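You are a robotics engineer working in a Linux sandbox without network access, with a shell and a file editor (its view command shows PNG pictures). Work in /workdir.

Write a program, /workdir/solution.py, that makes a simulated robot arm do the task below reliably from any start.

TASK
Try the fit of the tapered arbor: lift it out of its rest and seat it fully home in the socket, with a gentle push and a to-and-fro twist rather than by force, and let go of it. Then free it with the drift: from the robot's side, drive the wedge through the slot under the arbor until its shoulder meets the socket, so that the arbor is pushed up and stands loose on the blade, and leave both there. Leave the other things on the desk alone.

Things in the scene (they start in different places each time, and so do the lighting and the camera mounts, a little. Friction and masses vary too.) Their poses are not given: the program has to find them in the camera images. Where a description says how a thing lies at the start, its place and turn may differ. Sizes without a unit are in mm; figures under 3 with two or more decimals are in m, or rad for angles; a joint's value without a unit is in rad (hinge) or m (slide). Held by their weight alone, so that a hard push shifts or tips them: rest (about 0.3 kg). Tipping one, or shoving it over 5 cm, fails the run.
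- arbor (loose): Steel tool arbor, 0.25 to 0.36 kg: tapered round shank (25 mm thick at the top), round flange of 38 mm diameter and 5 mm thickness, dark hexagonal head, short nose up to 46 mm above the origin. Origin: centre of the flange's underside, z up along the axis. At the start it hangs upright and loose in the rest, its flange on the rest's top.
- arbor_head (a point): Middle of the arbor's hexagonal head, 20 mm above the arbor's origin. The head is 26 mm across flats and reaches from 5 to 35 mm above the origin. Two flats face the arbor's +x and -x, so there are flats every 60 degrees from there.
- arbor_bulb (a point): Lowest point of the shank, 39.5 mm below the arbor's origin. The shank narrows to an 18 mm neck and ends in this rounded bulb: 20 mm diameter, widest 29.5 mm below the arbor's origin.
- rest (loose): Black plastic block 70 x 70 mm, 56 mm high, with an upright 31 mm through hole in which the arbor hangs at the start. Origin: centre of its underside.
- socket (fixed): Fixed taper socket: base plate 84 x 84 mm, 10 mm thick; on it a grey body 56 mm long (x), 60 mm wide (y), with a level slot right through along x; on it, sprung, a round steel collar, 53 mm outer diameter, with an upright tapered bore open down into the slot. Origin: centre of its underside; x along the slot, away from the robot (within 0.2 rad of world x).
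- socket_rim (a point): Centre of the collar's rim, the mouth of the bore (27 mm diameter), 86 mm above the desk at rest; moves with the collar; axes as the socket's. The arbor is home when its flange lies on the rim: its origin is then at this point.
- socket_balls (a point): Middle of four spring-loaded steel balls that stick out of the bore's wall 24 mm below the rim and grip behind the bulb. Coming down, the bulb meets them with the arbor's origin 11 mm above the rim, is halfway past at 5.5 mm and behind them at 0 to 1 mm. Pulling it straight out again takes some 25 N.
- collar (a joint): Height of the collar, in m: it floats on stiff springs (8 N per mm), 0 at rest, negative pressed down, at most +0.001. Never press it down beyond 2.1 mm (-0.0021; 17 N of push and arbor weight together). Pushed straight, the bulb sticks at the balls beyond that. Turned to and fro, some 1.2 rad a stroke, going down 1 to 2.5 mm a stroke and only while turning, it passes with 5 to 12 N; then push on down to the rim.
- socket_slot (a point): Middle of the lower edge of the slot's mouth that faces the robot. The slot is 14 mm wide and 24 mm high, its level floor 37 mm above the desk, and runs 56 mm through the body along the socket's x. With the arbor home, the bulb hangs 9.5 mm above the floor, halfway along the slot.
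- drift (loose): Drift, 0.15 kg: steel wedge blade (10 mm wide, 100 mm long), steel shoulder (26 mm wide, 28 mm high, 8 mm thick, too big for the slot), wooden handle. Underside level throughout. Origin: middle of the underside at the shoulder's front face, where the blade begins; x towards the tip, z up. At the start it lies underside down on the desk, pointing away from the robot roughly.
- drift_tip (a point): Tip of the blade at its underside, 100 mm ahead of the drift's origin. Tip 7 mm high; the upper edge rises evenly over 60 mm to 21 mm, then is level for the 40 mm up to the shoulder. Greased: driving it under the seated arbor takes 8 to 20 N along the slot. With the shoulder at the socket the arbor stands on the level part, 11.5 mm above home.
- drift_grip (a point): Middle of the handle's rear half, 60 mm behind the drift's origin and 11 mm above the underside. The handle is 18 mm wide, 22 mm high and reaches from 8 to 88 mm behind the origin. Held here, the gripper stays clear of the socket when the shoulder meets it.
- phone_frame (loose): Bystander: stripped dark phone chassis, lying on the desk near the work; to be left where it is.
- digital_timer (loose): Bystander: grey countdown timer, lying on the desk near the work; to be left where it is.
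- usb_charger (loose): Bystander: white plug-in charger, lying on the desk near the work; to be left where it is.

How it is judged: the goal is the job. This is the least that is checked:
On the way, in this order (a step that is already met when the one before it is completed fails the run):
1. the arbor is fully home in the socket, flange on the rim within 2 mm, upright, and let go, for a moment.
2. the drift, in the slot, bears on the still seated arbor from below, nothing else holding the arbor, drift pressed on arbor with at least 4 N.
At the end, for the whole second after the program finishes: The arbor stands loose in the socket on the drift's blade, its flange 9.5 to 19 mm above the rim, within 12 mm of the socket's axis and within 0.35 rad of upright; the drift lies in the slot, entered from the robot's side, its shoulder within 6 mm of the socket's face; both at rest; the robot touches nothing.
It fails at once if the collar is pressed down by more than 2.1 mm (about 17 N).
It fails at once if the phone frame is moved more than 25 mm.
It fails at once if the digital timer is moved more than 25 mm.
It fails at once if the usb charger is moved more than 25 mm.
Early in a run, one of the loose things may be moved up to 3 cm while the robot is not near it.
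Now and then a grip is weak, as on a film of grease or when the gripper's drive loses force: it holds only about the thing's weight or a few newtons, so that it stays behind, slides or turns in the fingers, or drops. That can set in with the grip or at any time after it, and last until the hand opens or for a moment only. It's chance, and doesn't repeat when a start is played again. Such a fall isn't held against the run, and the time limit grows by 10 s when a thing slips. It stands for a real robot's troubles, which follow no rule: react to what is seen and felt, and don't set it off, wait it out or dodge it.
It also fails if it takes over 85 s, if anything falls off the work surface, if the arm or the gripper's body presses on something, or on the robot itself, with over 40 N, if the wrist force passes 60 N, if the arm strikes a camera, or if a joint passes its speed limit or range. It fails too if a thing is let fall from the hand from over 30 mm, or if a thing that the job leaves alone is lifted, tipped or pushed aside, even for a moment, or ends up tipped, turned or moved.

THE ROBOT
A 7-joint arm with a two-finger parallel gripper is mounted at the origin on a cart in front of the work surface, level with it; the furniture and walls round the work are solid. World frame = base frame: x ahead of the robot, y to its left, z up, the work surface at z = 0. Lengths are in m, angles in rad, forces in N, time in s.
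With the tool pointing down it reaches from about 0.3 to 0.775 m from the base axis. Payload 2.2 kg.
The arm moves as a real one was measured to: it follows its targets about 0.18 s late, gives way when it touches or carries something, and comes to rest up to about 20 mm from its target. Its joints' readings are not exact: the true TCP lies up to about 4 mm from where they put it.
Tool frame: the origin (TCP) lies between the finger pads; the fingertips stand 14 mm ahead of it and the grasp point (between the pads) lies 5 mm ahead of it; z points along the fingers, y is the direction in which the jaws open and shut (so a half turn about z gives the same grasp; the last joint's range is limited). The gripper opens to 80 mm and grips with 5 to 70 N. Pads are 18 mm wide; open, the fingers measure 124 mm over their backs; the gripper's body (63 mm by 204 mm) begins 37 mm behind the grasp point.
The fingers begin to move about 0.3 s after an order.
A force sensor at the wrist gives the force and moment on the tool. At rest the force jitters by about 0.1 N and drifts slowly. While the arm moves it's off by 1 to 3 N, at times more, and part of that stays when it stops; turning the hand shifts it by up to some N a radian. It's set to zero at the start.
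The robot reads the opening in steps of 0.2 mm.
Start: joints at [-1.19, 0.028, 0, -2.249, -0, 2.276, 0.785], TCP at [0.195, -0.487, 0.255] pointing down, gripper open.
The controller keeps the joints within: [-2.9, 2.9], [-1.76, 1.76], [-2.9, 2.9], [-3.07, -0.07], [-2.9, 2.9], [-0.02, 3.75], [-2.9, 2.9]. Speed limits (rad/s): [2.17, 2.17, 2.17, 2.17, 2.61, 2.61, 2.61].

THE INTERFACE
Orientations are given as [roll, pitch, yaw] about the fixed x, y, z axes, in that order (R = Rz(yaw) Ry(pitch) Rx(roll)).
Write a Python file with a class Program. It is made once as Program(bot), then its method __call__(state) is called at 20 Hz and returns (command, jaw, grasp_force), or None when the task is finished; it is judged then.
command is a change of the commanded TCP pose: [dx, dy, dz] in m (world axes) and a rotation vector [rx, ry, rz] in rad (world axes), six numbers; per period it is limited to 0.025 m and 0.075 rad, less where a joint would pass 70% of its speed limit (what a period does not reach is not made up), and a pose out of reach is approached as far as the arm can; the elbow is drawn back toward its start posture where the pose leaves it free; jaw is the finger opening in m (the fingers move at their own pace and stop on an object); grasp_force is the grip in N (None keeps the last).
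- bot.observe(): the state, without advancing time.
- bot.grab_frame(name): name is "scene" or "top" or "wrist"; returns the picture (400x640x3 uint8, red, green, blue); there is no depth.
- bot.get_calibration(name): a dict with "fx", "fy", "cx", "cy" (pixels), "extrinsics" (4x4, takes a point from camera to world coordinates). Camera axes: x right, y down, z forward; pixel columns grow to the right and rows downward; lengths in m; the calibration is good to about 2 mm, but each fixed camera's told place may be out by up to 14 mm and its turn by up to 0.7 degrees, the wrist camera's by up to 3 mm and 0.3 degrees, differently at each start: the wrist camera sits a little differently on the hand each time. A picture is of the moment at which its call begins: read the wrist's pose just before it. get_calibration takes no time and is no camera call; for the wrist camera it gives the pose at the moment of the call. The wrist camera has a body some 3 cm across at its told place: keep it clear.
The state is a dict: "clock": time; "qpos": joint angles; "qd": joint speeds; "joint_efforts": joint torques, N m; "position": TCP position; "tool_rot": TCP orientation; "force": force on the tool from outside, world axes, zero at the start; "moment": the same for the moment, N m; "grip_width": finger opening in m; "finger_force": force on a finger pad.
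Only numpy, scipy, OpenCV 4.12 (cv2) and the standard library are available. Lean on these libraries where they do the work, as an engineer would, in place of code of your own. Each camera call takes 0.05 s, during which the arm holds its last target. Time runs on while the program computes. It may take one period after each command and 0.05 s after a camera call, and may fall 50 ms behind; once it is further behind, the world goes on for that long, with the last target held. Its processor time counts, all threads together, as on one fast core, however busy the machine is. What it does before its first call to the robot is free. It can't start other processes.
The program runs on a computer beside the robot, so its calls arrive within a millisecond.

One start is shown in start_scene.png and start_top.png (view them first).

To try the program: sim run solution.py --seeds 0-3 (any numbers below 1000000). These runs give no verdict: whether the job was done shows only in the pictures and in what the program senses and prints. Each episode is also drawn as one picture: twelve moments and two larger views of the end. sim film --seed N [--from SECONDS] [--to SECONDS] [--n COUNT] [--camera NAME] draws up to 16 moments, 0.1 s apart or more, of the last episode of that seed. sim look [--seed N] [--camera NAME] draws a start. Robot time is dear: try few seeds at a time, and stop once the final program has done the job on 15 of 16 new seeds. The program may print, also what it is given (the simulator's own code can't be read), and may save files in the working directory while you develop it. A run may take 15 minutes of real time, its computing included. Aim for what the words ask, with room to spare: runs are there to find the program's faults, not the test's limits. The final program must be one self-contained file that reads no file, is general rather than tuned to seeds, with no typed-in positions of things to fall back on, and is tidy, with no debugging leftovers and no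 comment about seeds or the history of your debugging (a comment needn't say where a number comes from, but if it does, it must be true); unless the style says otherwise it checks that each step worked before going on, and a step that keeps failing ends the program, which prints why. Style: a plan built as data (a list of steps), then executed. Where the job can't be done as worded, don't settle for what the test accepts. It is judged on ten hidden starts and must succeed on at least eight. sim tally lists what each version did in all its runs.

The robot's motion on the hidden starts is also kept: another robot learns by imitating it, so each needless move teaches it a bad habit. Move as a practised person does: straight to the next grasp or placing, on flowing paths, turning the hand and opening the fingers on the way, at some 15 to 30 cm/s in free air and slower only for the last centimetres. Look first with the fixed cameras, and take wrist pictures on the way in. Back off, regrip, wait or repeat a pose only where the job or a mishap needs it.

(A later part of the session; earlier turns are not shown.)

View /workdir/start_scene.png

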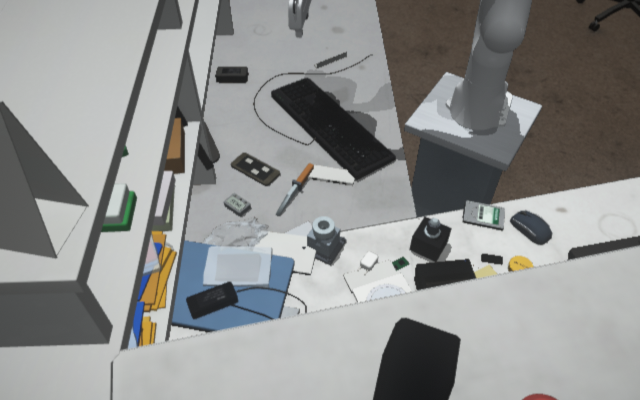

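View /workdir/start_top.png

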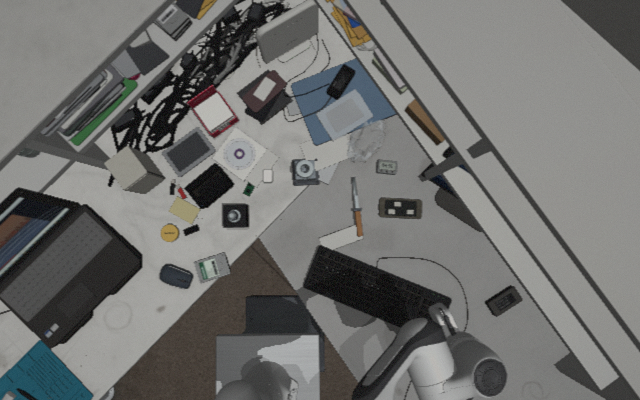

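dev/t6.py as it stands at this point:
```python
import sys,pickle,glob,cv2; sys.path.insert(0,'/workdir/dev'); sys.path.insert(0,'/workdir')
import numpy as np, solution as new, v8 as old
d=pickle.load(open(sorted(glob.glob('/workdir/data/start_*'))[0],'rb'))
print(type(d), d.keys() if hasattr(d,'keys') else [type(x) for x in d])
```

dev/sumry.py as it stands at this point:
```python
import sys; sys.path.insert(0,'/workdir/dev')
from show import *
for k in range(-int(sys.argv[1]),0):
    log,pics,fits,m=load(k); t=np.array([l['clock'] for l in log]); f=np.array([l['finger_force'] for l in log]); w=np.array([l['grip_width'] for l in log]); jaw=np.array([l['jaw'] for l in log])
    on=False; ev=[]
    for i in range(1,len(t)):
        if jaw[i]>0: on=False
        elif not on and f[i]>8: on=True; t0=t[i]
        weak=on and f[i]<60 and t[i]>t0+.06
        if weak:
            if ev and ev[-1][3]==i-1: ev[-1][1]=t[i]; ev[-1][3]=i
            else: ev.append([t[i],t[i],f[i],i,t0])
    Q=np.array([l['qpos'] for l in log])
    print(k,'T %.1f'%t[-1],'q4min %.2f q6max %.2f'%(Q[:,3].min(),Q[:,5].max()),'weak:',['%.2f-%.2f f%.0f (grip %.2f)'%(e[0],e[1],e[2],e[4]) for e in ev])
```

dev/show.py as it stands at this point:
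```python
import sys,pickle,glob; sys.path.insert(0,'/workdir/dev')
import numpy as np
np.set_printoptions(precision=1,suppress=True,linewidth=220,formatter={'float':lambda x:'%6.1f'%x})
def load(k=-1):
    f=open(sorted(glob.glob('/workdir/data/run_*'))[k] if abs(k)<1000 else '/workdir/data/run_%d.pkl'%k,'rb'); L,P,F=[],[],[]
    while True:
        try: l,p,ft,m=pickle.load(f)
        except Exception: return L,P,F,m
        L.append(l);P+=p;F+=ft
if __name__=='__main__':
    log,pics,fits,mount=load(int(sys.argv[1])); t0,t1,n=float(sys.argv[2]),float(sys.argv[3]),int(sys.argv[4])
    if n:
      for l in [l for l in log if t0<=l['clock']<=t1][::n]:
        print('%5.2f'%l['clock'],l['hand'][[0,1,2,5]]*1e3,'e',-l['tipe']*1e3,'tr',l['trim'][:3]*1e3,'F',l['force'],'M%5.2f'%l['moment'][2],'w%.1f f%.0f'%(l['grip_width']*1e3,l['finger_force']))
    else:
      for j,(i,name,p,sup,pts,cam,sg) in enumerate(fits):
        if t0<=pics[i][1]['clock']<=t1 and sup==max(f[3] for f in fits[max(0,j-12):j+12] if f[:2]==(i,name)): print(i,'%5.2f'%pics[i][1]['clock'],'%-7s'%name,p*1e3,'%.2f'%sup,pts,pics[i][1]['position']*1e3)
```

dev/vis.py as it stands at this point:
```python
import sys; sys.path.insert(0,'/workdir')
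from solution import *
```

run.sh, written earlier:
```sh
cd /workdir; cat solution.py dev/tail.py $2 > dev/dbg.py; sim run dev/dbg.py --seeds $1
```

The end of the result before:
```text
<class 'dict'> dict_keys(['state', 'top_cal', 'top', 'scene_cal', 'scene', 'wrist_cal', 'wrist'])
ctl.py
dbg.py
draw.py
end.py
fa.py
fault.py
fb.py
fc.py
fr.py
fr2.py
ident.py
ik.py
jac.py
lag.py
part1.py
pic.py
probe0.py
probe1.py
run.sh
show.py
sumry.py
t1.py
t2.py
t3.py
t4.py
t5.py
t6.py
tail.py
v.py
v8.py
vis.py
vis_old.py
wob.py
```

```bash
cd /workdir && cat > dev/t6.py <<'E'
import sys,pickle,glob,cv2; sys.path.insert(0,'/workdir/dev'); sys.path.insert(0,'/workdir')
import numpy as np, solution as new, v8 as old
np.set_printoptions(precision=1,suppress=True)
d=pickle.load(open(sorted(glob.glob('/workdir/data/start_*'))[0],'rb'))
r=[]
for i in range(40):
    im=cv2.imread('/workdir/data/t/%d.png'%i)[:,:,::-1]
    a=old.find_drift(old.View(im,d['top_cal'])); b=new.find_drift(new.View(im,d['top_cal']))
    r.append('%.2f/%.2f/%.1f'%(a.support,b.support,np.linalg.norm(a.pose[:2]-b.pose[:2])*1e3))
print(' '.join(r))
E
python3 dev/t6.py; mv data/run_* old/; sh dev/run.sh 20-23; python3 dev/sumry.py 4; python3 dev/end.py 4
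```

```text
0.77/0.80/0.1 0.59/0.70/1.9 0.73/0.76/0.1 0.81/0.83/0.1 0.83/0.85/0.1 0.73/0.78/0.9 0.79/0.80/0.0 0.76/0.79/0.1 0.79/0.74/1.1 0.77/0.79/0.5 0.60/0.60/1.4 0.69/0.72/0.1 0.80/0.70/1.2 0.78/0.78/0.1 0.73/0.72/0.1 0.77/0.78/0.3 0.73/0.77/0.1 0.76/0.74/0.0 0.78/0.81/0.2 0.78/0.69/1.1 0.71/0.74/0.0 0.72/0.76/0.1 0.78/0.81/0.0 0.68/0.65/1.2 0.73/0.76/0.2 0.65/0.64/0.3 0.81/0.74/0.5 0.63/0.69/0.5 0.79/0.81/0.1 0.83/0.85/0.0 0.60/0.67/16.2 0.76/0.73/0.9 0.78/0.81/0.0 0.75/0.77/0.1 0.68/0.70/0.1 0.77/0.71/0.5 0.77/0.73/0.0 0.74/0.81/0.9 0.80/0.82/0.1 0.81/0.80/0.6
seed 20: ran (27.76 s, 0.11 s of it while the program computed)
  peaks (forces smoothed over 0.04 s; joint_speed as a share of its limit): {'wrist_N': 16.62, 'joint_speed': 0.49}
  printed:
    /workdir/data/run_1799218004903020.pkl
      0.1 s  done: look over the desk
      4.4 s  done: grasp the arbor
      8.8 s  done: carry the arbor into the bore
     14.6 s  done: twist the arbor home
     15.1 s  done: let go of the arbor
     18.9 s  done: grasp the drift
     22.0 s  done: bring the drift's tip to the slot
     25.3 s  done: drive the drift through
     26.4 s  done: let go of the drift
seed 21: ran (28.75 s, 0.1 s of it while the program computed)
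  peaks (forces smoothed over 0.04 s; joint_speed as a share of its limit): {'wrist_N': 16.99, 'joint_speed': 0.49}
  printed:
    /workdir/data/run_1799218004816498.pkl
      0.1 s  done: look over the desk
      5.0 s  done: grasp the arbor
      9.4 s  done: carry the arbor into the bore
     15.2 s  done: twist the arbor home
     15.7 s  done: let go of the arbor
     19.6 s  done: grasp the drift
     22.9 s  done: bring the drift's tip to the slot
     26.2 s  done: drive the drift through
     27.4 s  done: let go of the drift
seed 22: ran (25.65 s, 0.1 s of it while the program computed)
  peaks (forces smoothed over 0.04 s; joint_speed as a share of its limit): {'wrist_N': 18.76, 'joint_speed': 0.49}
  printed:
    /workdir/data/run_1799218004848167.pkl
      0.1 s  done: look over the desk
      4.8 s  done: grasp the arbor
      9.1 s  done: carry the arbor into the bore
     13.6 s  done: twist the arbor home
     14.1 s  done: let go of the arbor
     17.3 s  done: grasp the drift
     19.7 s  done: bring the drift's tip to the slot
     23.1 s  done: drive the drift through
     24.3 s  done: let go of the drift
seed 23: ran (29.91 s, 0.16 s of it while the program computed)
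  peaks (forces smoothed over 0.04 s; joint_speed as a share of its limit): {'wrist_N': 19.45, 'joint_speed': 0.49}
  printed:
    /workdir/data/run_1799218004903078.pkl
      0.1 s  done: look over the desk
      4.9 s  done: grasp the arbor
      8.8 s  done: carry the arbor into the bore
     14.0 s  done: twist the arbor home
     14.4 s  done: let go of the arbor
     18.3 s  done: grasp the drift
     21.9 s  done: bring the drift's tip to the slot
     24.7 s  setback in 'drive the drift through': the drift slid or turned in the fingers
     26.6 s  done: grasp the drift
     27.4 s  done: drive the drift through
     28.6 s  done: let go of the drift
seed 20 drawn, picture: /workdir/pics/film_27_20.png
seed 21 drawn, picture: /workdir/pics/film_27_21.png
seed 22 drawn, picture: /workdir/pics/film_27_22.png
seed 23 drawn, picture: /workdir/pics/film_27_23.png
4 run
-4 T 27.4 q4min -2.77 q6max 3.47 weak: []
-3 T 24.3 q4min -2.74 q6max 3.30 weak: []
-2 T 26.4 q4min -2.72 q6max 3.48 weak: []
-1 T 28.6 q4min -2.75 q6max 3.67 weak: ['18.54-18.94 f38 (grip 18.34)']
   bulb centre [   0.8    0.2   68.1] clear of blade top by 0.7 -4 socket 0.63 | drift [   0.1   -0.3   -1.0   -3.3  -13.4   -0.9] 0.79 | arbor [  -3.2   -1.3   11.3  -55.1 -135.1] 0.69
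   bulb centre [   0.9   -0.0   68.3] clear of blade top by 0.9 -3 socket 0.58 | drift [   0.2    0.8   -0.9    0.2   -9.6    1.4] 0.81 | arbor [  -2.9   -2.1   11.5   29.4 -145.4] 0.68
   bulb centre [   0.7    0.1   68.0] clear of blade top by 0.3 -2 socket 0.53 | drift [   0.3    0.5   -0.6   -3.6  -10.0   -2.2] 0.74 | arbor [  -2.4   -2.4   11.2    6.7 -137.9] 0.62
   bulb centre [   1.2   -0.3   67.6] clear of blade top by 0.2 -1 socket 0.62 | drift [   0.3    0.8   -1.0   -3.3  -12.1   -2.7] 0.78 | arbor [  -3.2    0.5   10.8 -106.8 -104.8] 0.68
```

```bash
cd /workdir && python3 dev/show.py -1 18 29 0 | grep DRIFT; python3 dev/show.py -1 22 28 3; cat > dev/t7.py <<'E'
import sys; sys.path.insert(0,'/workdir/dev')
from show import *; from vis import *
for k in range(-int(sys.argv[1]),0):
    log,pics,fits,m=load(k)
    so=[f for f in fits if f[1]=='SOCKET' and f[3]>.3][-1][2]
    held=[f for f in fits if f[1]=='DRIFT' and abs(f[2][0])<.06 and f[2][2]<-.02]
    out=[]; last=-1
    for l in log:
        h=[f for f in held if pics[f[0]][1]['clock']<=l['clock']]
        if not h: continue
        tip=(compose(inverse(level(so)),compose(compose(l['hand'],h[-1][2]),pose(x=.1)))[:3]-(-.028,0,.037))*1e3
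        for x in (-10,-5,0,5,15,25):
            if abs(tip[1])<15 and last<x<=tip[0] or (abs(tip[1])<15 and last==-1 and x==-10 and tip[0]>=-10): out.append('x%d: y%.1f z%.1f'%(x,tip[1],tip[2]))
        if abs(tip[1])<15: last=max(last,tip[0]) if last!=-1 else tip[0]
        if last>26: break
    print(k,' | '.join(out))
E
python3 dev/t7.py 4
```

```text
35 18.34 DRIFT   [  40.0   -0.1  -33.5    0.0  406.7    2.4] 0.52 366 [ 461.6 -300.5   19.1]
36 18.64 DRIFT   [  40.1   -0.1  -33.3    0.0  402.0    2.4] 0.56 365 [ 462.8 -301.5   20.3]
37 18.94 DRIFT   [  36.2   -0.1  -37.4    0.3  475.1    2.5] 0.58 216 [ 463.2 -301.0   32.4]
38 19.24 DRIFT   [  35.3   -0.1  -38.5    0.0  490.8    2.4] 0.64 357 [ 462.1 -278.7   52.8]
39 19.54 DRIFT   [  35.3   -0.1  -38.6    0.0  490.3    2.4] 0.63 360 [ 460.1 -231.3   70.0]
40 19.84 DRIFT   [  35.4   -0.1  -38.5    0.0  489.2    2.4] 0.73 360 [ 453.8 -178.7   82.5]
41 20.14 DRIFT   [  35.5   -0.1  -38.4    0.0  488.7    2.4] 0.73 359 [ 444.2 -132.8   88.2]
42 20.44 DRIFT   [  35.4   -0.1  -38.3    0.0  492.4    2.4] 0.74 359 [ 450.5  -86.1   90.3]
43 20.74 DRIFT   [  35.5   -0.1  -38.2    0.0  489.8    2.4] 0.74 358 [ 459.0  -56.0   84.6]
44 21.04 DRIFT   [  35.5   -0.1  -38.2    0.0  489.2    2.4] 0.76 358 [ 469.0  -43.4   81.5]
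45 21.34 DRIFT   [  35.5   -0.1  -38.2    0.0  488.7    2.4] 0.74 359 [ 474.0  -41.1   76.9]
46 21.64 DRIFT   [  35.5   -0.1  -38.2    0.0  488.3    2.4] 0.76 360 [ 476.5  -39.9   71.4]
47 21.99 DRIFT   [  35.5   -0.1  -38.2    0.0  488.3    2.4] 0.76 359 [ 477.8  -39.3   65.0]
48 22.29 DRIFT   [  35.5   -0.1  -38.1    0.0  488.4    2.4] 0.75 359 [ 479.1  -39.1   62.5]
49 22.59 DRIFT   [  35.5   -0.1  -38.1    0.0  489.4    2.4] 0.77 359 [ 481.9  -39.3   65.6]
50 22.89 DRIFT   [  35.6   -0.1  -38.2    0.0  487.1    2.4] 0.75 358 [ 486.9  -40.3   66.4]
51 23.19 DRIFT   [  35.4   -0.1  -38.2    0.0  491.1    2.4] 0.76 361 [ 498.5  -42.6   64.9]
52 23.49 DRIFT   [  35.7   -0.1  -38.1    0.0  485.6    2.4] 0.76 358 [ 512.2  -45.1   59.6]
53 23.79 DRIFT   [  36.2   -0.1  -37.5    0.0  473.2    2.4] 0.73 337 [ 522.3  -46.7   58.5]
54 24.09 DRIFT   [  37.1   -0.1  -36.4    0.0  446.5    2.4] 0.72 329 [ 528.4  -47.7   57.9]
55 24.39 DRIFT   [  38.0   -0.1  -35.2    0.0  420.7    2.4] 0.69 311 [ 541.0  -49.8   57.7]
56 24.69 DRIFT   [  31.8   -0.1  -38.9    0.6  591.6    2.6] 0.53 158 [ 566.6  -54.3   59.3]
57 25.24 DRIFT   [ 621.4  -65.3   35.1    0.0   -8.6 -210.5] 0.69 247 [ 562.7  -53.9   59.4]
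58 25.56 DRIFT   [ 621.5  -65.3   35.4    0.0  -17.6 -211.6] 0.68 246 [ 562.1  -53.2   60.5]
59 25.86 DRIFT   [ 621.2  -65.3   35.0    0.0   -7.6 -212.7] 0.73 243 [ 565.1  -53.7   58.1]
60 26.56 DRIFT   [  38.4   -0.4  -33.6    0.0  412.3   -3.4] 0.65 269 [ 571.5  -54.7   54.1]
61 26.86 DRIFT   [  38.7   -0.4  -33.3    0.0  403.3   -3.4] 0.73 269 [ 571.8  -54.9   54.1]
62 27.16 DRIFT   [  39.2   -0.4  -33.4    0.0  389.5   -3.4] 0.67 266 [ 577.6  -56.0   55.6]
63 28.56 DRIFT   [ 630.3  -66.8   37.1    0.0  -28.9 -178.0] 0.79 246 [ 566.9  -55.4  101.2]
22.09 [ 480.8  -39.5   59.6 -186.7] e [   2.6   -0.9   -1.5    0.3   -5.6   -2.6] tr [   2.1    1.6    3.3] F [  -2.6    2.8   -1.2] M 0.11 w17.5 f70
22.24 [ 481.3  -39.4   58.4 -187.5] e [   2.9   -0.9   -2.7    1.5   -4.6   -4.1] tr [   1.1    1.9    4.1] F [  -3.0    3.1   -1.3] M 0.13 w17.5 f70
22.44 [ 482.5  -39.8   58.9 -185.9] e [   1.5   -0.7   -2.5    0.5   -0.7   -3.0] tr [   0.1    2.1    5.4] F [  -2.9    3.4   -1.5] M 0.12 w17.5 f70
22.59 [ 484.2  -39.7   61.1 -183.5] e [   0.3    0.1   -0.2   -0.7   -0.4   -0.5] tr [  -0.0    2.2    5.7] F [  -3.2    3.4   -1.4] M 0.12 w17.5 f70
22.79 [ 486.9  -40.1   62.0 -181.4] e [  -3.6    1.2    0.7   -1.8   -0.3    2.1] tr [   1.0    1.9    5.4] F [  -3.7    3.4   -1.3] M 0.13 w17.5 f70
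22.99 [ 493.0  -41.6   62.1 -181.1] e [  -3.0    0.5    1.4   -0.8   -0.1    2.7] tr [   2.4    1.7    4.9] F [  -3.0    3.5   -1.2] M 0.12 w17.5 f70
23.14 [ 498.6  -42.7   61.5 -181.7] e [  -2.7    0.3    2.4   -0.0   -1.0    2.0] tr [   3.3    1.6    4.3] F [  -3.0    2.8   -1.0] M 0.13 w17.5 f70
23.34 [ 507.7  -44.3   56.5 -183.1] e [  -1.4    0.1    0.1    0.7   -0.2    0.3] tr [   3.9    1.6    3.6] F [  -2.4    3.1   -0.9] M 0.12 w17.5 f70
23.49 [ 514.5  -45.5   55.2 -183.5] e [   0.6   -0.2   -0.3   -0.1   -4.9   -0.1] tr [   4.1    1.7    3.1] F [  -3.5    3.1   -0.1] M 0.12 w17.5 f70
23.69 [ 522.9  -46.7   54.5 -184.5] e [  -0.8    0.4   -0.5    0.9   -3.1   -1.1] tr [   4.1    1.7    2.8] F [  -6.1    3.5    0.9] M 0.10 w17.5 f70
23.89 [ 526.8  -47.5   53.9 -184.5] e [  -3.8    0.8   -1.0    0.1    3.5   -1.1] tr [   5.2    1.5    2.8] F [ -11.0    4.1    2.8] M 0.06 w17.5 f70
24.04 [ 529.6  -48.0   53.8 -185.1] e [  -6.5    1.4   -1.2   -0.1    8.3   -1.7] tr [   7.1    1.1    3.3] F [ -15.7    4.8    3.9] M 0.04 w17.5 f70
24.24 [ 535.8  -49.0   53.2 -186.1] e [  -6.9    1.6   -1.8    1.6   19.4   -2.7] tr [   9.8    0.7    4.2] F [ -19.4    6.1    5.1] M-0.04 w17.5 f70
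24.39 [ 543.1  -50.2   53.2 -186.0] e [  -3.5    1.0   -1.8    2.8   22.9   -2.6] tr [  11.6    0.3    5.0] F [ -21.3    6.4    5.0] M 0.03 w17.5 f70
24.59 [ 558.3  -52.8   53.5 -185.2] e [   3.7   -0.1   -1.4    4.0   11.2   -1.8] tr [  11.0    0.1    5.4] F [ -15.9    4.9    2.2] M 0.07 w17.5 f70
24.79 [ 578.4  -56.6   54.7 -182.8] e [   9.5   -1.9   -0.1    4.3  -12.5    0.6] tr [   0.9    1.6    2.9] F [  -3.4    3.4   -1.0] M 0.15 w17.5 f70
24.94 [ 578.9  -57.0   53.9 -182.8] e [  10.1   -2.3   -1.0    3.6  -21.3    0.6] tr [  -3.0    2.2    3.2] F [  -0.9    2.5    0.4] M 0.13 w17.5 f70
25.09 [ 571.8  -55.8   54.3 -183.4] e [   3.0   -1.1   -0.5    3.1  -16.6   -0.1] tr [  -4.9    2.6    3.4] F [  -2.9    3.3    0.2] M 0.12 w19.7 f0
25.24 [ 564.9  -54.3   54.9 -183.0] e [  -4.0    0.4    0.0    1.7   -8.9    0.4] tr [  -4.2    2.7    3.5] F [  -2.8    3.1   -0.3] M 0.09 w33.4 f0
25.51 [ 564.2  -53.6   56.0 -182.5] e [  -4.7    1.1    1.2   -0.2   -9.7    0.8] tr [  -2.0    2.3    3.0] F [  -2.7    3.2    0.3] M 0.12 w38.4 f0
25.71 [ 564.8  -53.6   55.4 -186.2] e [  -4.4    1.1    1.0    1.0   -6.4    0.1] tr [   0.1    1.9    2.5] F [  -3.1    3.3    0.4] M 0.12 w40.0 f0
25.86 [ 567.1  -54.1   53.6 -195.1] e [  -3.0    0.6    0.3    2.4   -2.6   -1.7] tr [   1.3    1.7    2.2] F [  -3.5    3.6    0.0] M 0.12 w40.0 f0
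26.06 [ 571.3  -53.9   50.9 -207.0] e [  -0.9    0.9   -0.0    2.6   -4.1    2.0] tr [   2.0    1.5    2.2] F [  -3.0    3.1    0.1] M 0.13 w40.0 f0
26.21 [ 572.9  -53.7   49.8 -210.4] e [   0.5    1.1   -0.7    1.7   -3.3    1.0] tr [   2.0    1.2    2.4] F [  -3.1    3.1    0.1] M 0.13 w40.0 f0
26.36 [ 573.2  -54.1   49.4 -211.7] e [   0.9    0.6   -1.1    0.9   -1.6   -0.1] tr [   1.7    1.0    2.8] F [  -3.2    3.1    0.1] M 0.13 w33.8 f0
26.51 [ 573.4  -55.0   49.5 -212.0] e [   1.0   -0.2   -1.0   -0.2   -2.2   -0.4] tr [   1.4    1.0    3.1] F [  -3.2    3.0    0.5] M 0.13 w19.3 f0
26.71 [ 573.5  -55.1   49.5 -212.1] e [   1.2   -0.4   -1.0   -0.5   -1.8   -0.5] tr [   0.8    1.1    2.9] F [  -4.7    3.4    0.8] M 0.11 w17.7 f70
26.86 [ 573.7  -55.3   49.5 -207.0] e [   0.3   -0.3   -1.2   -2.5   -1.0    2.1] tr [   0.6    1.1    2.8] F [  -5.3    3.1    0.9] M 0.04 w17.7 f70
27.06 [ 577.5  -55.6   50.5 -192.0] e [  -5.9    1.9   -1.8   -4.6    5.1   -2.6] tr [   2.0    0.7    2.1] F [  -4.0    3.5   -1.6] M 0.11 w17.7 f70
27.26 [ 581.5  -57.4   51.6 -178.8] e [  -8.6    1.6   -1.7   -6.1   11.3   -0.8] tr [   5.4    0.3    1.3] F [  -3.5    4.0   -2.4] M 0.17 w17.7 f70
27.41 [ 582.3  -57.9   51.3 -175.8] e [  -0.0   -0.0   -0.0   -5.2   11.9    1.3] tr [   1.3    1.7    2.2] F [ -11.7    4.6    2.7] M 0.10 w17.7 f70
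27.56 [ 582.1  -57.9   50.8 -174.9] e [  -0.2   -0.0   -0.5   -3.9   11.0    2.1] tr [   1.3    1.7    2.4] F [  -8.6    3.8    4.1] M 0.05 w17.7 f70
27.71 [ 582.1  -57.9   50.8 -175.9] e [  -0.2    0.0   -0.5   -2.4    3.6    1.2] tr [   1.4    1.7    2.5] F [  -8.6    3.9    4.0] M 0.06 w17.7 f70
27.86 [ 582.2  -57.6   50.7 -175.3] e [  -0.1    0.3   -0.6   -1.6   -0.8    1.8] tr [   1.5    1.7    2.7] F [  -2.7    3.3    0.4] M 0.12 w28.4 f0
-4 x-10: y-4.2 z12.5 | x-5: y-1.1 z6.5 | x0: y-0.9 z8.1 | x5: y-0.7 z3.8 | x15: y0.2 z3.9 | x25: y0.1 z0.1
-3 x-10: y-0.7 z6.5 | x-5: y-2.8 z5.5 | x0: y-1.2 z7.1 | x5: y-0.6 z7.3 | x15: y-0.5 z6.3 | x25: y0.1 z-0.5
-2 x-10: y-2.8 z9.7 | x-5: y-0.1 z4.3 | x0: y-0.2 z5.2 | x5: y-0.3 z6.7 | x15: y-0.4 z4.9 | x25: y-0.1 z0.4
-1 x-10: y-5.7 z21.3 | x-5: y-2.4 z13.8 | x0: y0.3 z7.0 | x5: y0.3 z7.1 | x15: y0.1 z5.4 | x25: y-0.1 z0.6
```

```bash
cd /workdir && cat dev/ik.py; cat > dev/t8.py <<'E'
import sys,pickle,glob,cv2; sys.path.insert(0,'/workdir/dev'); sys.path.insert(0,'/workdir')
import numpy as np, solution as S
np.set_printoptions(precision=3,suppress=True)
d=pickle.load(open(sorted(glob.glob('/workdir/data/start_*'))[0],'rb'))
r=np.array([S.find_socket(S.View(cv2.imread('/workdir/data/t/%d.png'%i)[:,:,::-1],d['top_cal'])).pose[[0,1,5]] for i in range(40)])
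print(r[np.argsort(np.hypot(r[:,0],r[:,1]))][:8])
from show import *
import show
for f in sorted(glob.glob('/workdir/old/run_*')+glob.glob('/workdir/data/run_*')):
    fh=open(f,'rb'); L=[]
    while True:
        try: L.append(pickle.load(fh)[0])
        except Exception: break
    l=max(L,key=lambda l:l['qpos'][5]); print('%.2f'%l['qpos'][5],l['hand']*1e3,'%.1f'%l['clock'])
E
python3 dev/t8.py
```

```text
import sys; sys.path.insert(0,'dev')
from show import *; from vis import *
np.set_printoptions(formatter={'float':lambda x:'%6.2f'%x})
DH=[(0,.333,0),(0,0,-np.pi/2),(0,.316,np.pi/2),(.0825,0,np.pi/2),(-.0825,.384,-np.pi/2),(0,0,np.pi/2),(.088,0,np.pi/2)]
def fk(q):
    T=np.eye(4);Ts=[]
    for (a,d,al),t in zip(DH,q):
        T=T@matrix(pose(a,roll=al))@matrix(pose(z=d,yaw=t)); Ts.append(T)
    T=T@matrix(pose(z=.107+.1034,yaw=-np.pi/4))@matrix(pose(roll=np.pi))
    return T,np.array([np.r_[np.cross(A[:3,2],T[:3,3]-A[:3,3]),A[:3,2]] for A in Ts]).T
q0=np.array([-1.19,.028,0,-2.249,0,2.276,.785])
def ik(p,q,null=.02,n=300):
    G=matrix(p)
    for i in range(n):
        T,J=fk(q); e=np.r_[G[:3,3]-T[:3,3],Rotation.from_matrix(G[:3,:3]@T[:3,:3].T).as_rotvec()]; P=np.linalg.pinv(J)
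        q=q+.3*P@e+null*(np.eye(7)-P@J)@(q0-q)
    return q,np.linalg.svd(J)[1][-1]
if __name__=='__main__':
  l=load(-1)[0][-1]; print(pose_of(fk(l['qpos'])[0])*1e3,l['hand']*1e3,l['qpos'],ik(l['hand'],l['qpos'])[0])
  for tilt,g in ((.52,.045),(.42,.05),(.35,.058)):
    for sx,sy,yaw in ((.57,-.02,0),(.57,-.1,.2),(.57,-.1,-.2),(.62,-.05,0),(.58,-.19,.2)):
        d=.028+.1+g+.025
        print(tilt,sx,sy,yaw,*ik(pose(sx-d*np.cos(yaw),sy-d*np.sin(yaw),.06,0,-tilt,yaw),l['qpos']))
[[ 0.58  -0.019  0.114]
 [ 0.579 -0.087 -0.07 ]
 [ 0.589 -0.087 -0.133]
 [ 0.593 -0.081  0.029]
 [ 0.589 -0.114 -0.196]
 [ 0.592 -0.121  0.045]
 [ 0.598 -0.089 -0.129]
 [ 0.603 -0.093 -0.101]]
3.47 [ 487.9  -43.8   59.1   -2.7 -414.2 -197.3] 23.3
3.30 [ 464.6 -202.0   61.0   -1.1 -396.6   33.8] 20.2
3.48 [ 466.3  -90.9   58.3   -2.6 -415.6  -23.9] 22.6
3.67 [ 475.7  -41.6   73.2  -10.6 -499.3 -185.5] 21.3
3.53 [ 478.9  -95.2   59.7  -13.8 -510.7  194.2] 25.8
3.44 [ 485.7  -93.8   58.7   -7.3 -450.2  157.7] 23.5
2.71 [ 495.8  120.6   72.2   -1.9    1.3  287.8] 5.1
3.52 [ 457.9  -83.0   57.6   -6.0 -402.2 -194.1] 21.4
3.40 [ 481.9 -145.9   53.3   -1.7 -411.2   -2.8] 28.7
3.44 [ 482.1  -30.3   54.7   -0.9 -390.0 -119.7] 23.6
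3.43 [ 491.2  -28.8   60.2   -2.5 -405.3 -194.2] 21.2
3.30 [ 488.3 -207.1   60.3    1.6 -439.5   83.7] 19.9
3.48 [ 464.9  -89.0   62.1   -3.2 -415.1  -80.8] 21.6
3.46 [ 438.6  -48.3   61.0   -8.2 -376.8   87.6] 22.6
3.44 [ 490.6  -54.7   59.2    0.3 -403.4 -149.1] 23.3
3.48 [ 459.7  -85.1   60.8   -0.8 -403.6  -81.6] 22.6
3.46 [ 478.1  -51.9   61.7   -2.0 -407.1 -168.1] 35.1
3.49 [ 463.8  -78.0   59.6   -4.9 -410.8 -210.5] 22.6
2.71 [ 507.4   60.3   78.4   -2.8   -2.9  300.8] 8.2
3.40 [ 495.2  -39.2   60.5    1.7 -395.3 -129.2] 39.7
3.40 [ 448.0 -116.6   67.8  -11.2 -396.5  123.2] 29.0
3.47 [ 492.0  -39.0   71.4   -1.7 -433.2 -185.4] 22.0
```

```bash
cd /workdir && cat > dev/t9.py <<'E'
import sys; sys.path.insert(0,'/workdir/dev')
from ik import *
L=load(-1)[0]; l=max(L,key=lambda l:l['qpos'][5]); q=np.array(l['qpos'])
print(q, ik(l['hand'],q,null=0)[0], ik(l['hand'],q)[0])
for tilt in (.33,.40,.44):
  for sx,sy,yaw in ((.575,-.02,0),(.575,-.02,-.2),(.575,-.09,-.2),(.575,-.09,.2),(.575,-.19,-.2),(.62,-.05,-.2)):
    d=.028+.1+.05+.015
    print(tilt,sx,sy,yaw,*[ik(pose(sx-d*np.cos(yaw),sy-d*np.sin(yaw),z,0,-tilt,yaw),q,null=n)[0][[1,3,4,5]] for z,n in ((.06,.02),(.06,0),(.09,0))])
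E
python3 dev/t9.py
```

```text
[ -0.52   0.48   0.60  -2.62   0.74   3.67   0.17] [ -0.52   0.48   0.60  -2.62   0.74   3.67   0.17] [ -0.17   0.40   0.19  -2.68   0.39   3.59   0.57]
0.33 0.575 -0.02 0 [  0.27  -2.91   0.19   3.51] [  0.34  -2.87   0.61   3.54] [  0.18  -2.91   0.60   3.41]
0.33 0.575 -0.02 -0.2 [  0.28  -2.86   0.60   3.50] [  0.37  -2.79   0.97   3.59] [  0.21  -2.79   1.19   3.44]
0.33 0.575 -0.09 -0.2 [  0.28  -2.88   0.32   3.50] [  0.35  -2.83   0.74   3.54] [  0.18  -2.86   0.81   3.41]
0.33 0.575 -0.09 0.2 [  0.32  -2.80  -0.46   3.36] [  0.35  -2.82   0.15   3.36] [  0.25  -2.85   0.09   3.26]
0.33 0.575 -0.19 -0.2 [  0.30  -2.82  -0.05   3.43] [  0.34  -2.79   0.49   3.44] [  0.21  -2.82   0.49   3.34]
0.33 0.62 -0.05 -0.2 [  0.32  -2.75   0.43   3.41] [  0.38  -2.65   1.05   3.47] [  0.24  -2.65   1.27   3.29]
0.4 0.575 -0.02 0 [  0.32  -2.93   0.17   3.64] [  0.41  -2.90   0.50   3.68] [  0.24  -2.94   0.47   3.55]
0.4 0.575 -0.02 -0.2 [  0.34  -2.88   0.56   3.64] [  0.44  -2.83   0.84   3.74] [  0.27  -2.86   0.93   3.60]
0.4 0.575 -0.09 -0.2 [  0.33  -2.90   0.30   3.63] [  0.41  -2.87   0.62   3.69] [  0.24  -2.91   0.63   3.55]
0.4 0.575 -0.09 0.2 [  0.36  -2.82  -0.48   3.47] [  0.41  -2.84   0.02   3.45] [  0.31  -2.87  -0.06   3.36]
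0.4 0.575 -0.19 -0.2 [  0.34  -2.84  -0.05   3.55] [  0.40  -2.82   0.36   3.57] [  0.26  -2.86   0.33   3.46]
0.4 0.62 -0.05 -0.2 [  0.36  -2.77   0.48   3.54] [  0.44  -2.70   0.86   3.63] [  0.30  -2.72   0.98   3.51]
0.44 0.575 -0.02 0 [  0.36  -2.94   0.15   3.72] [  0.45  -2.91   0.45   3.75] [  0.28  -2.96   0.42   3.63]
0.44 0.575 -0.02 -0.2 [  0.37  -2.89   0.54   3.72] [  0.48  -2.84   0.78   3.82] [  0.31  -2.88   0.85   3.68]
0.44 0.575 -0.09 -0.2 [  0.36  -2.91   0.29   3.71] [  0.45  -2.88   0.57   3.77] [  0.28  -2.92   0.58   3.64]
0.44 0.575 -0.09 0.2 [  0.38  -2.83  -0.49   3.52] [  0.44  -2.85  -0.04   3.50] [  0.34  -2.88  -0.13   3.41]
0.44 0.575 -0.19 -0.2 [  0.36  -2.85  -0.05   3.62] [  0.43  -2.84   0.30   3.64] [  0.29  -2.88   0.27   3.53]
0.44 0.62 -0.05 -0.2 [  0.38  -2.78   0.47   3.62] [  0.48  -2.72   0.78   3.71] [  0.33  -2.75   0.87   3.59]
```

```bash
cd /workdir && cat > dev/t9.py <<'E'
import sys,cv2; sys.path.insert(0,'/workdir/dev')
from ik import *
d=pickle.load(open(sorted(glob.glob('/workdir/data/start_*'))[0],'rb'))
out=[]
for i in range(40):
    v=View(cv2.imread('/workdir/data/t/%d.png'%i)[:,:,::-1],d['top_cal']); p=find_drift(v).pose; s=find_socket(v).pose
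    q=ik(pose(*s[:2],.11),q0,n=150)[0]
    g=compose(p,DRIFT_GRASP)
    a=ik(g,q,n=200)[0]; b=ik(g,q,null=0,n=60)[0]
    out.append(np.r_[p[[0,1,5]],a[[2,3,4,5,6]],b[[2,5]]])
out=np.array(out); print(out[np.argsort(-out[:,6])][:8]); print(out.min(0),out.max(0),sep='\n')
E
python3 dev/t9.py
```

```text
[[  0.47  -0.28  -0.63   0.02  -2.53   0.21   3.50   0.74  -0.27   3.50]
 [  0.50  -0.25  -0.49   0.05  -2.52   0.14   3.49   0.70  -0.27   3.50]
 [  0.50  -0.27  -0.50   0.05  -2.49   0.09   3.47   0.70  -0.22   3.48]
 [  0.51  -0.27  -0.49   0.04  -2.46   0.09   3.45   0.71  -0.21   3.46]
 [  0.49  -0.22  -0.04   0.25  -2.54  -0.32   3.45   0.48   0.20   3.45]
 [  0.51  -0.23  -0.13   0.21  -2.49  -0.23   3.43   0.53   0.10   3.44]
 [  0.50  -0.27  -0.19   0.21  -2.47  -0.24   3.42   0.54   0.14   3.42]
 [  0.47  -0.33  -0.31   0.22  -2.43  -0.27   3.39   0.55   0.15   3.39]]
[  0.46  -0.35  -0.63   0.02  -2.54  -0.60   2.95  -0.19  -0.27   2.96]
[  0.56  -0.22   0.51   0.69  -2.19   0.21   3.50   0.74   0.68   3.50]
```

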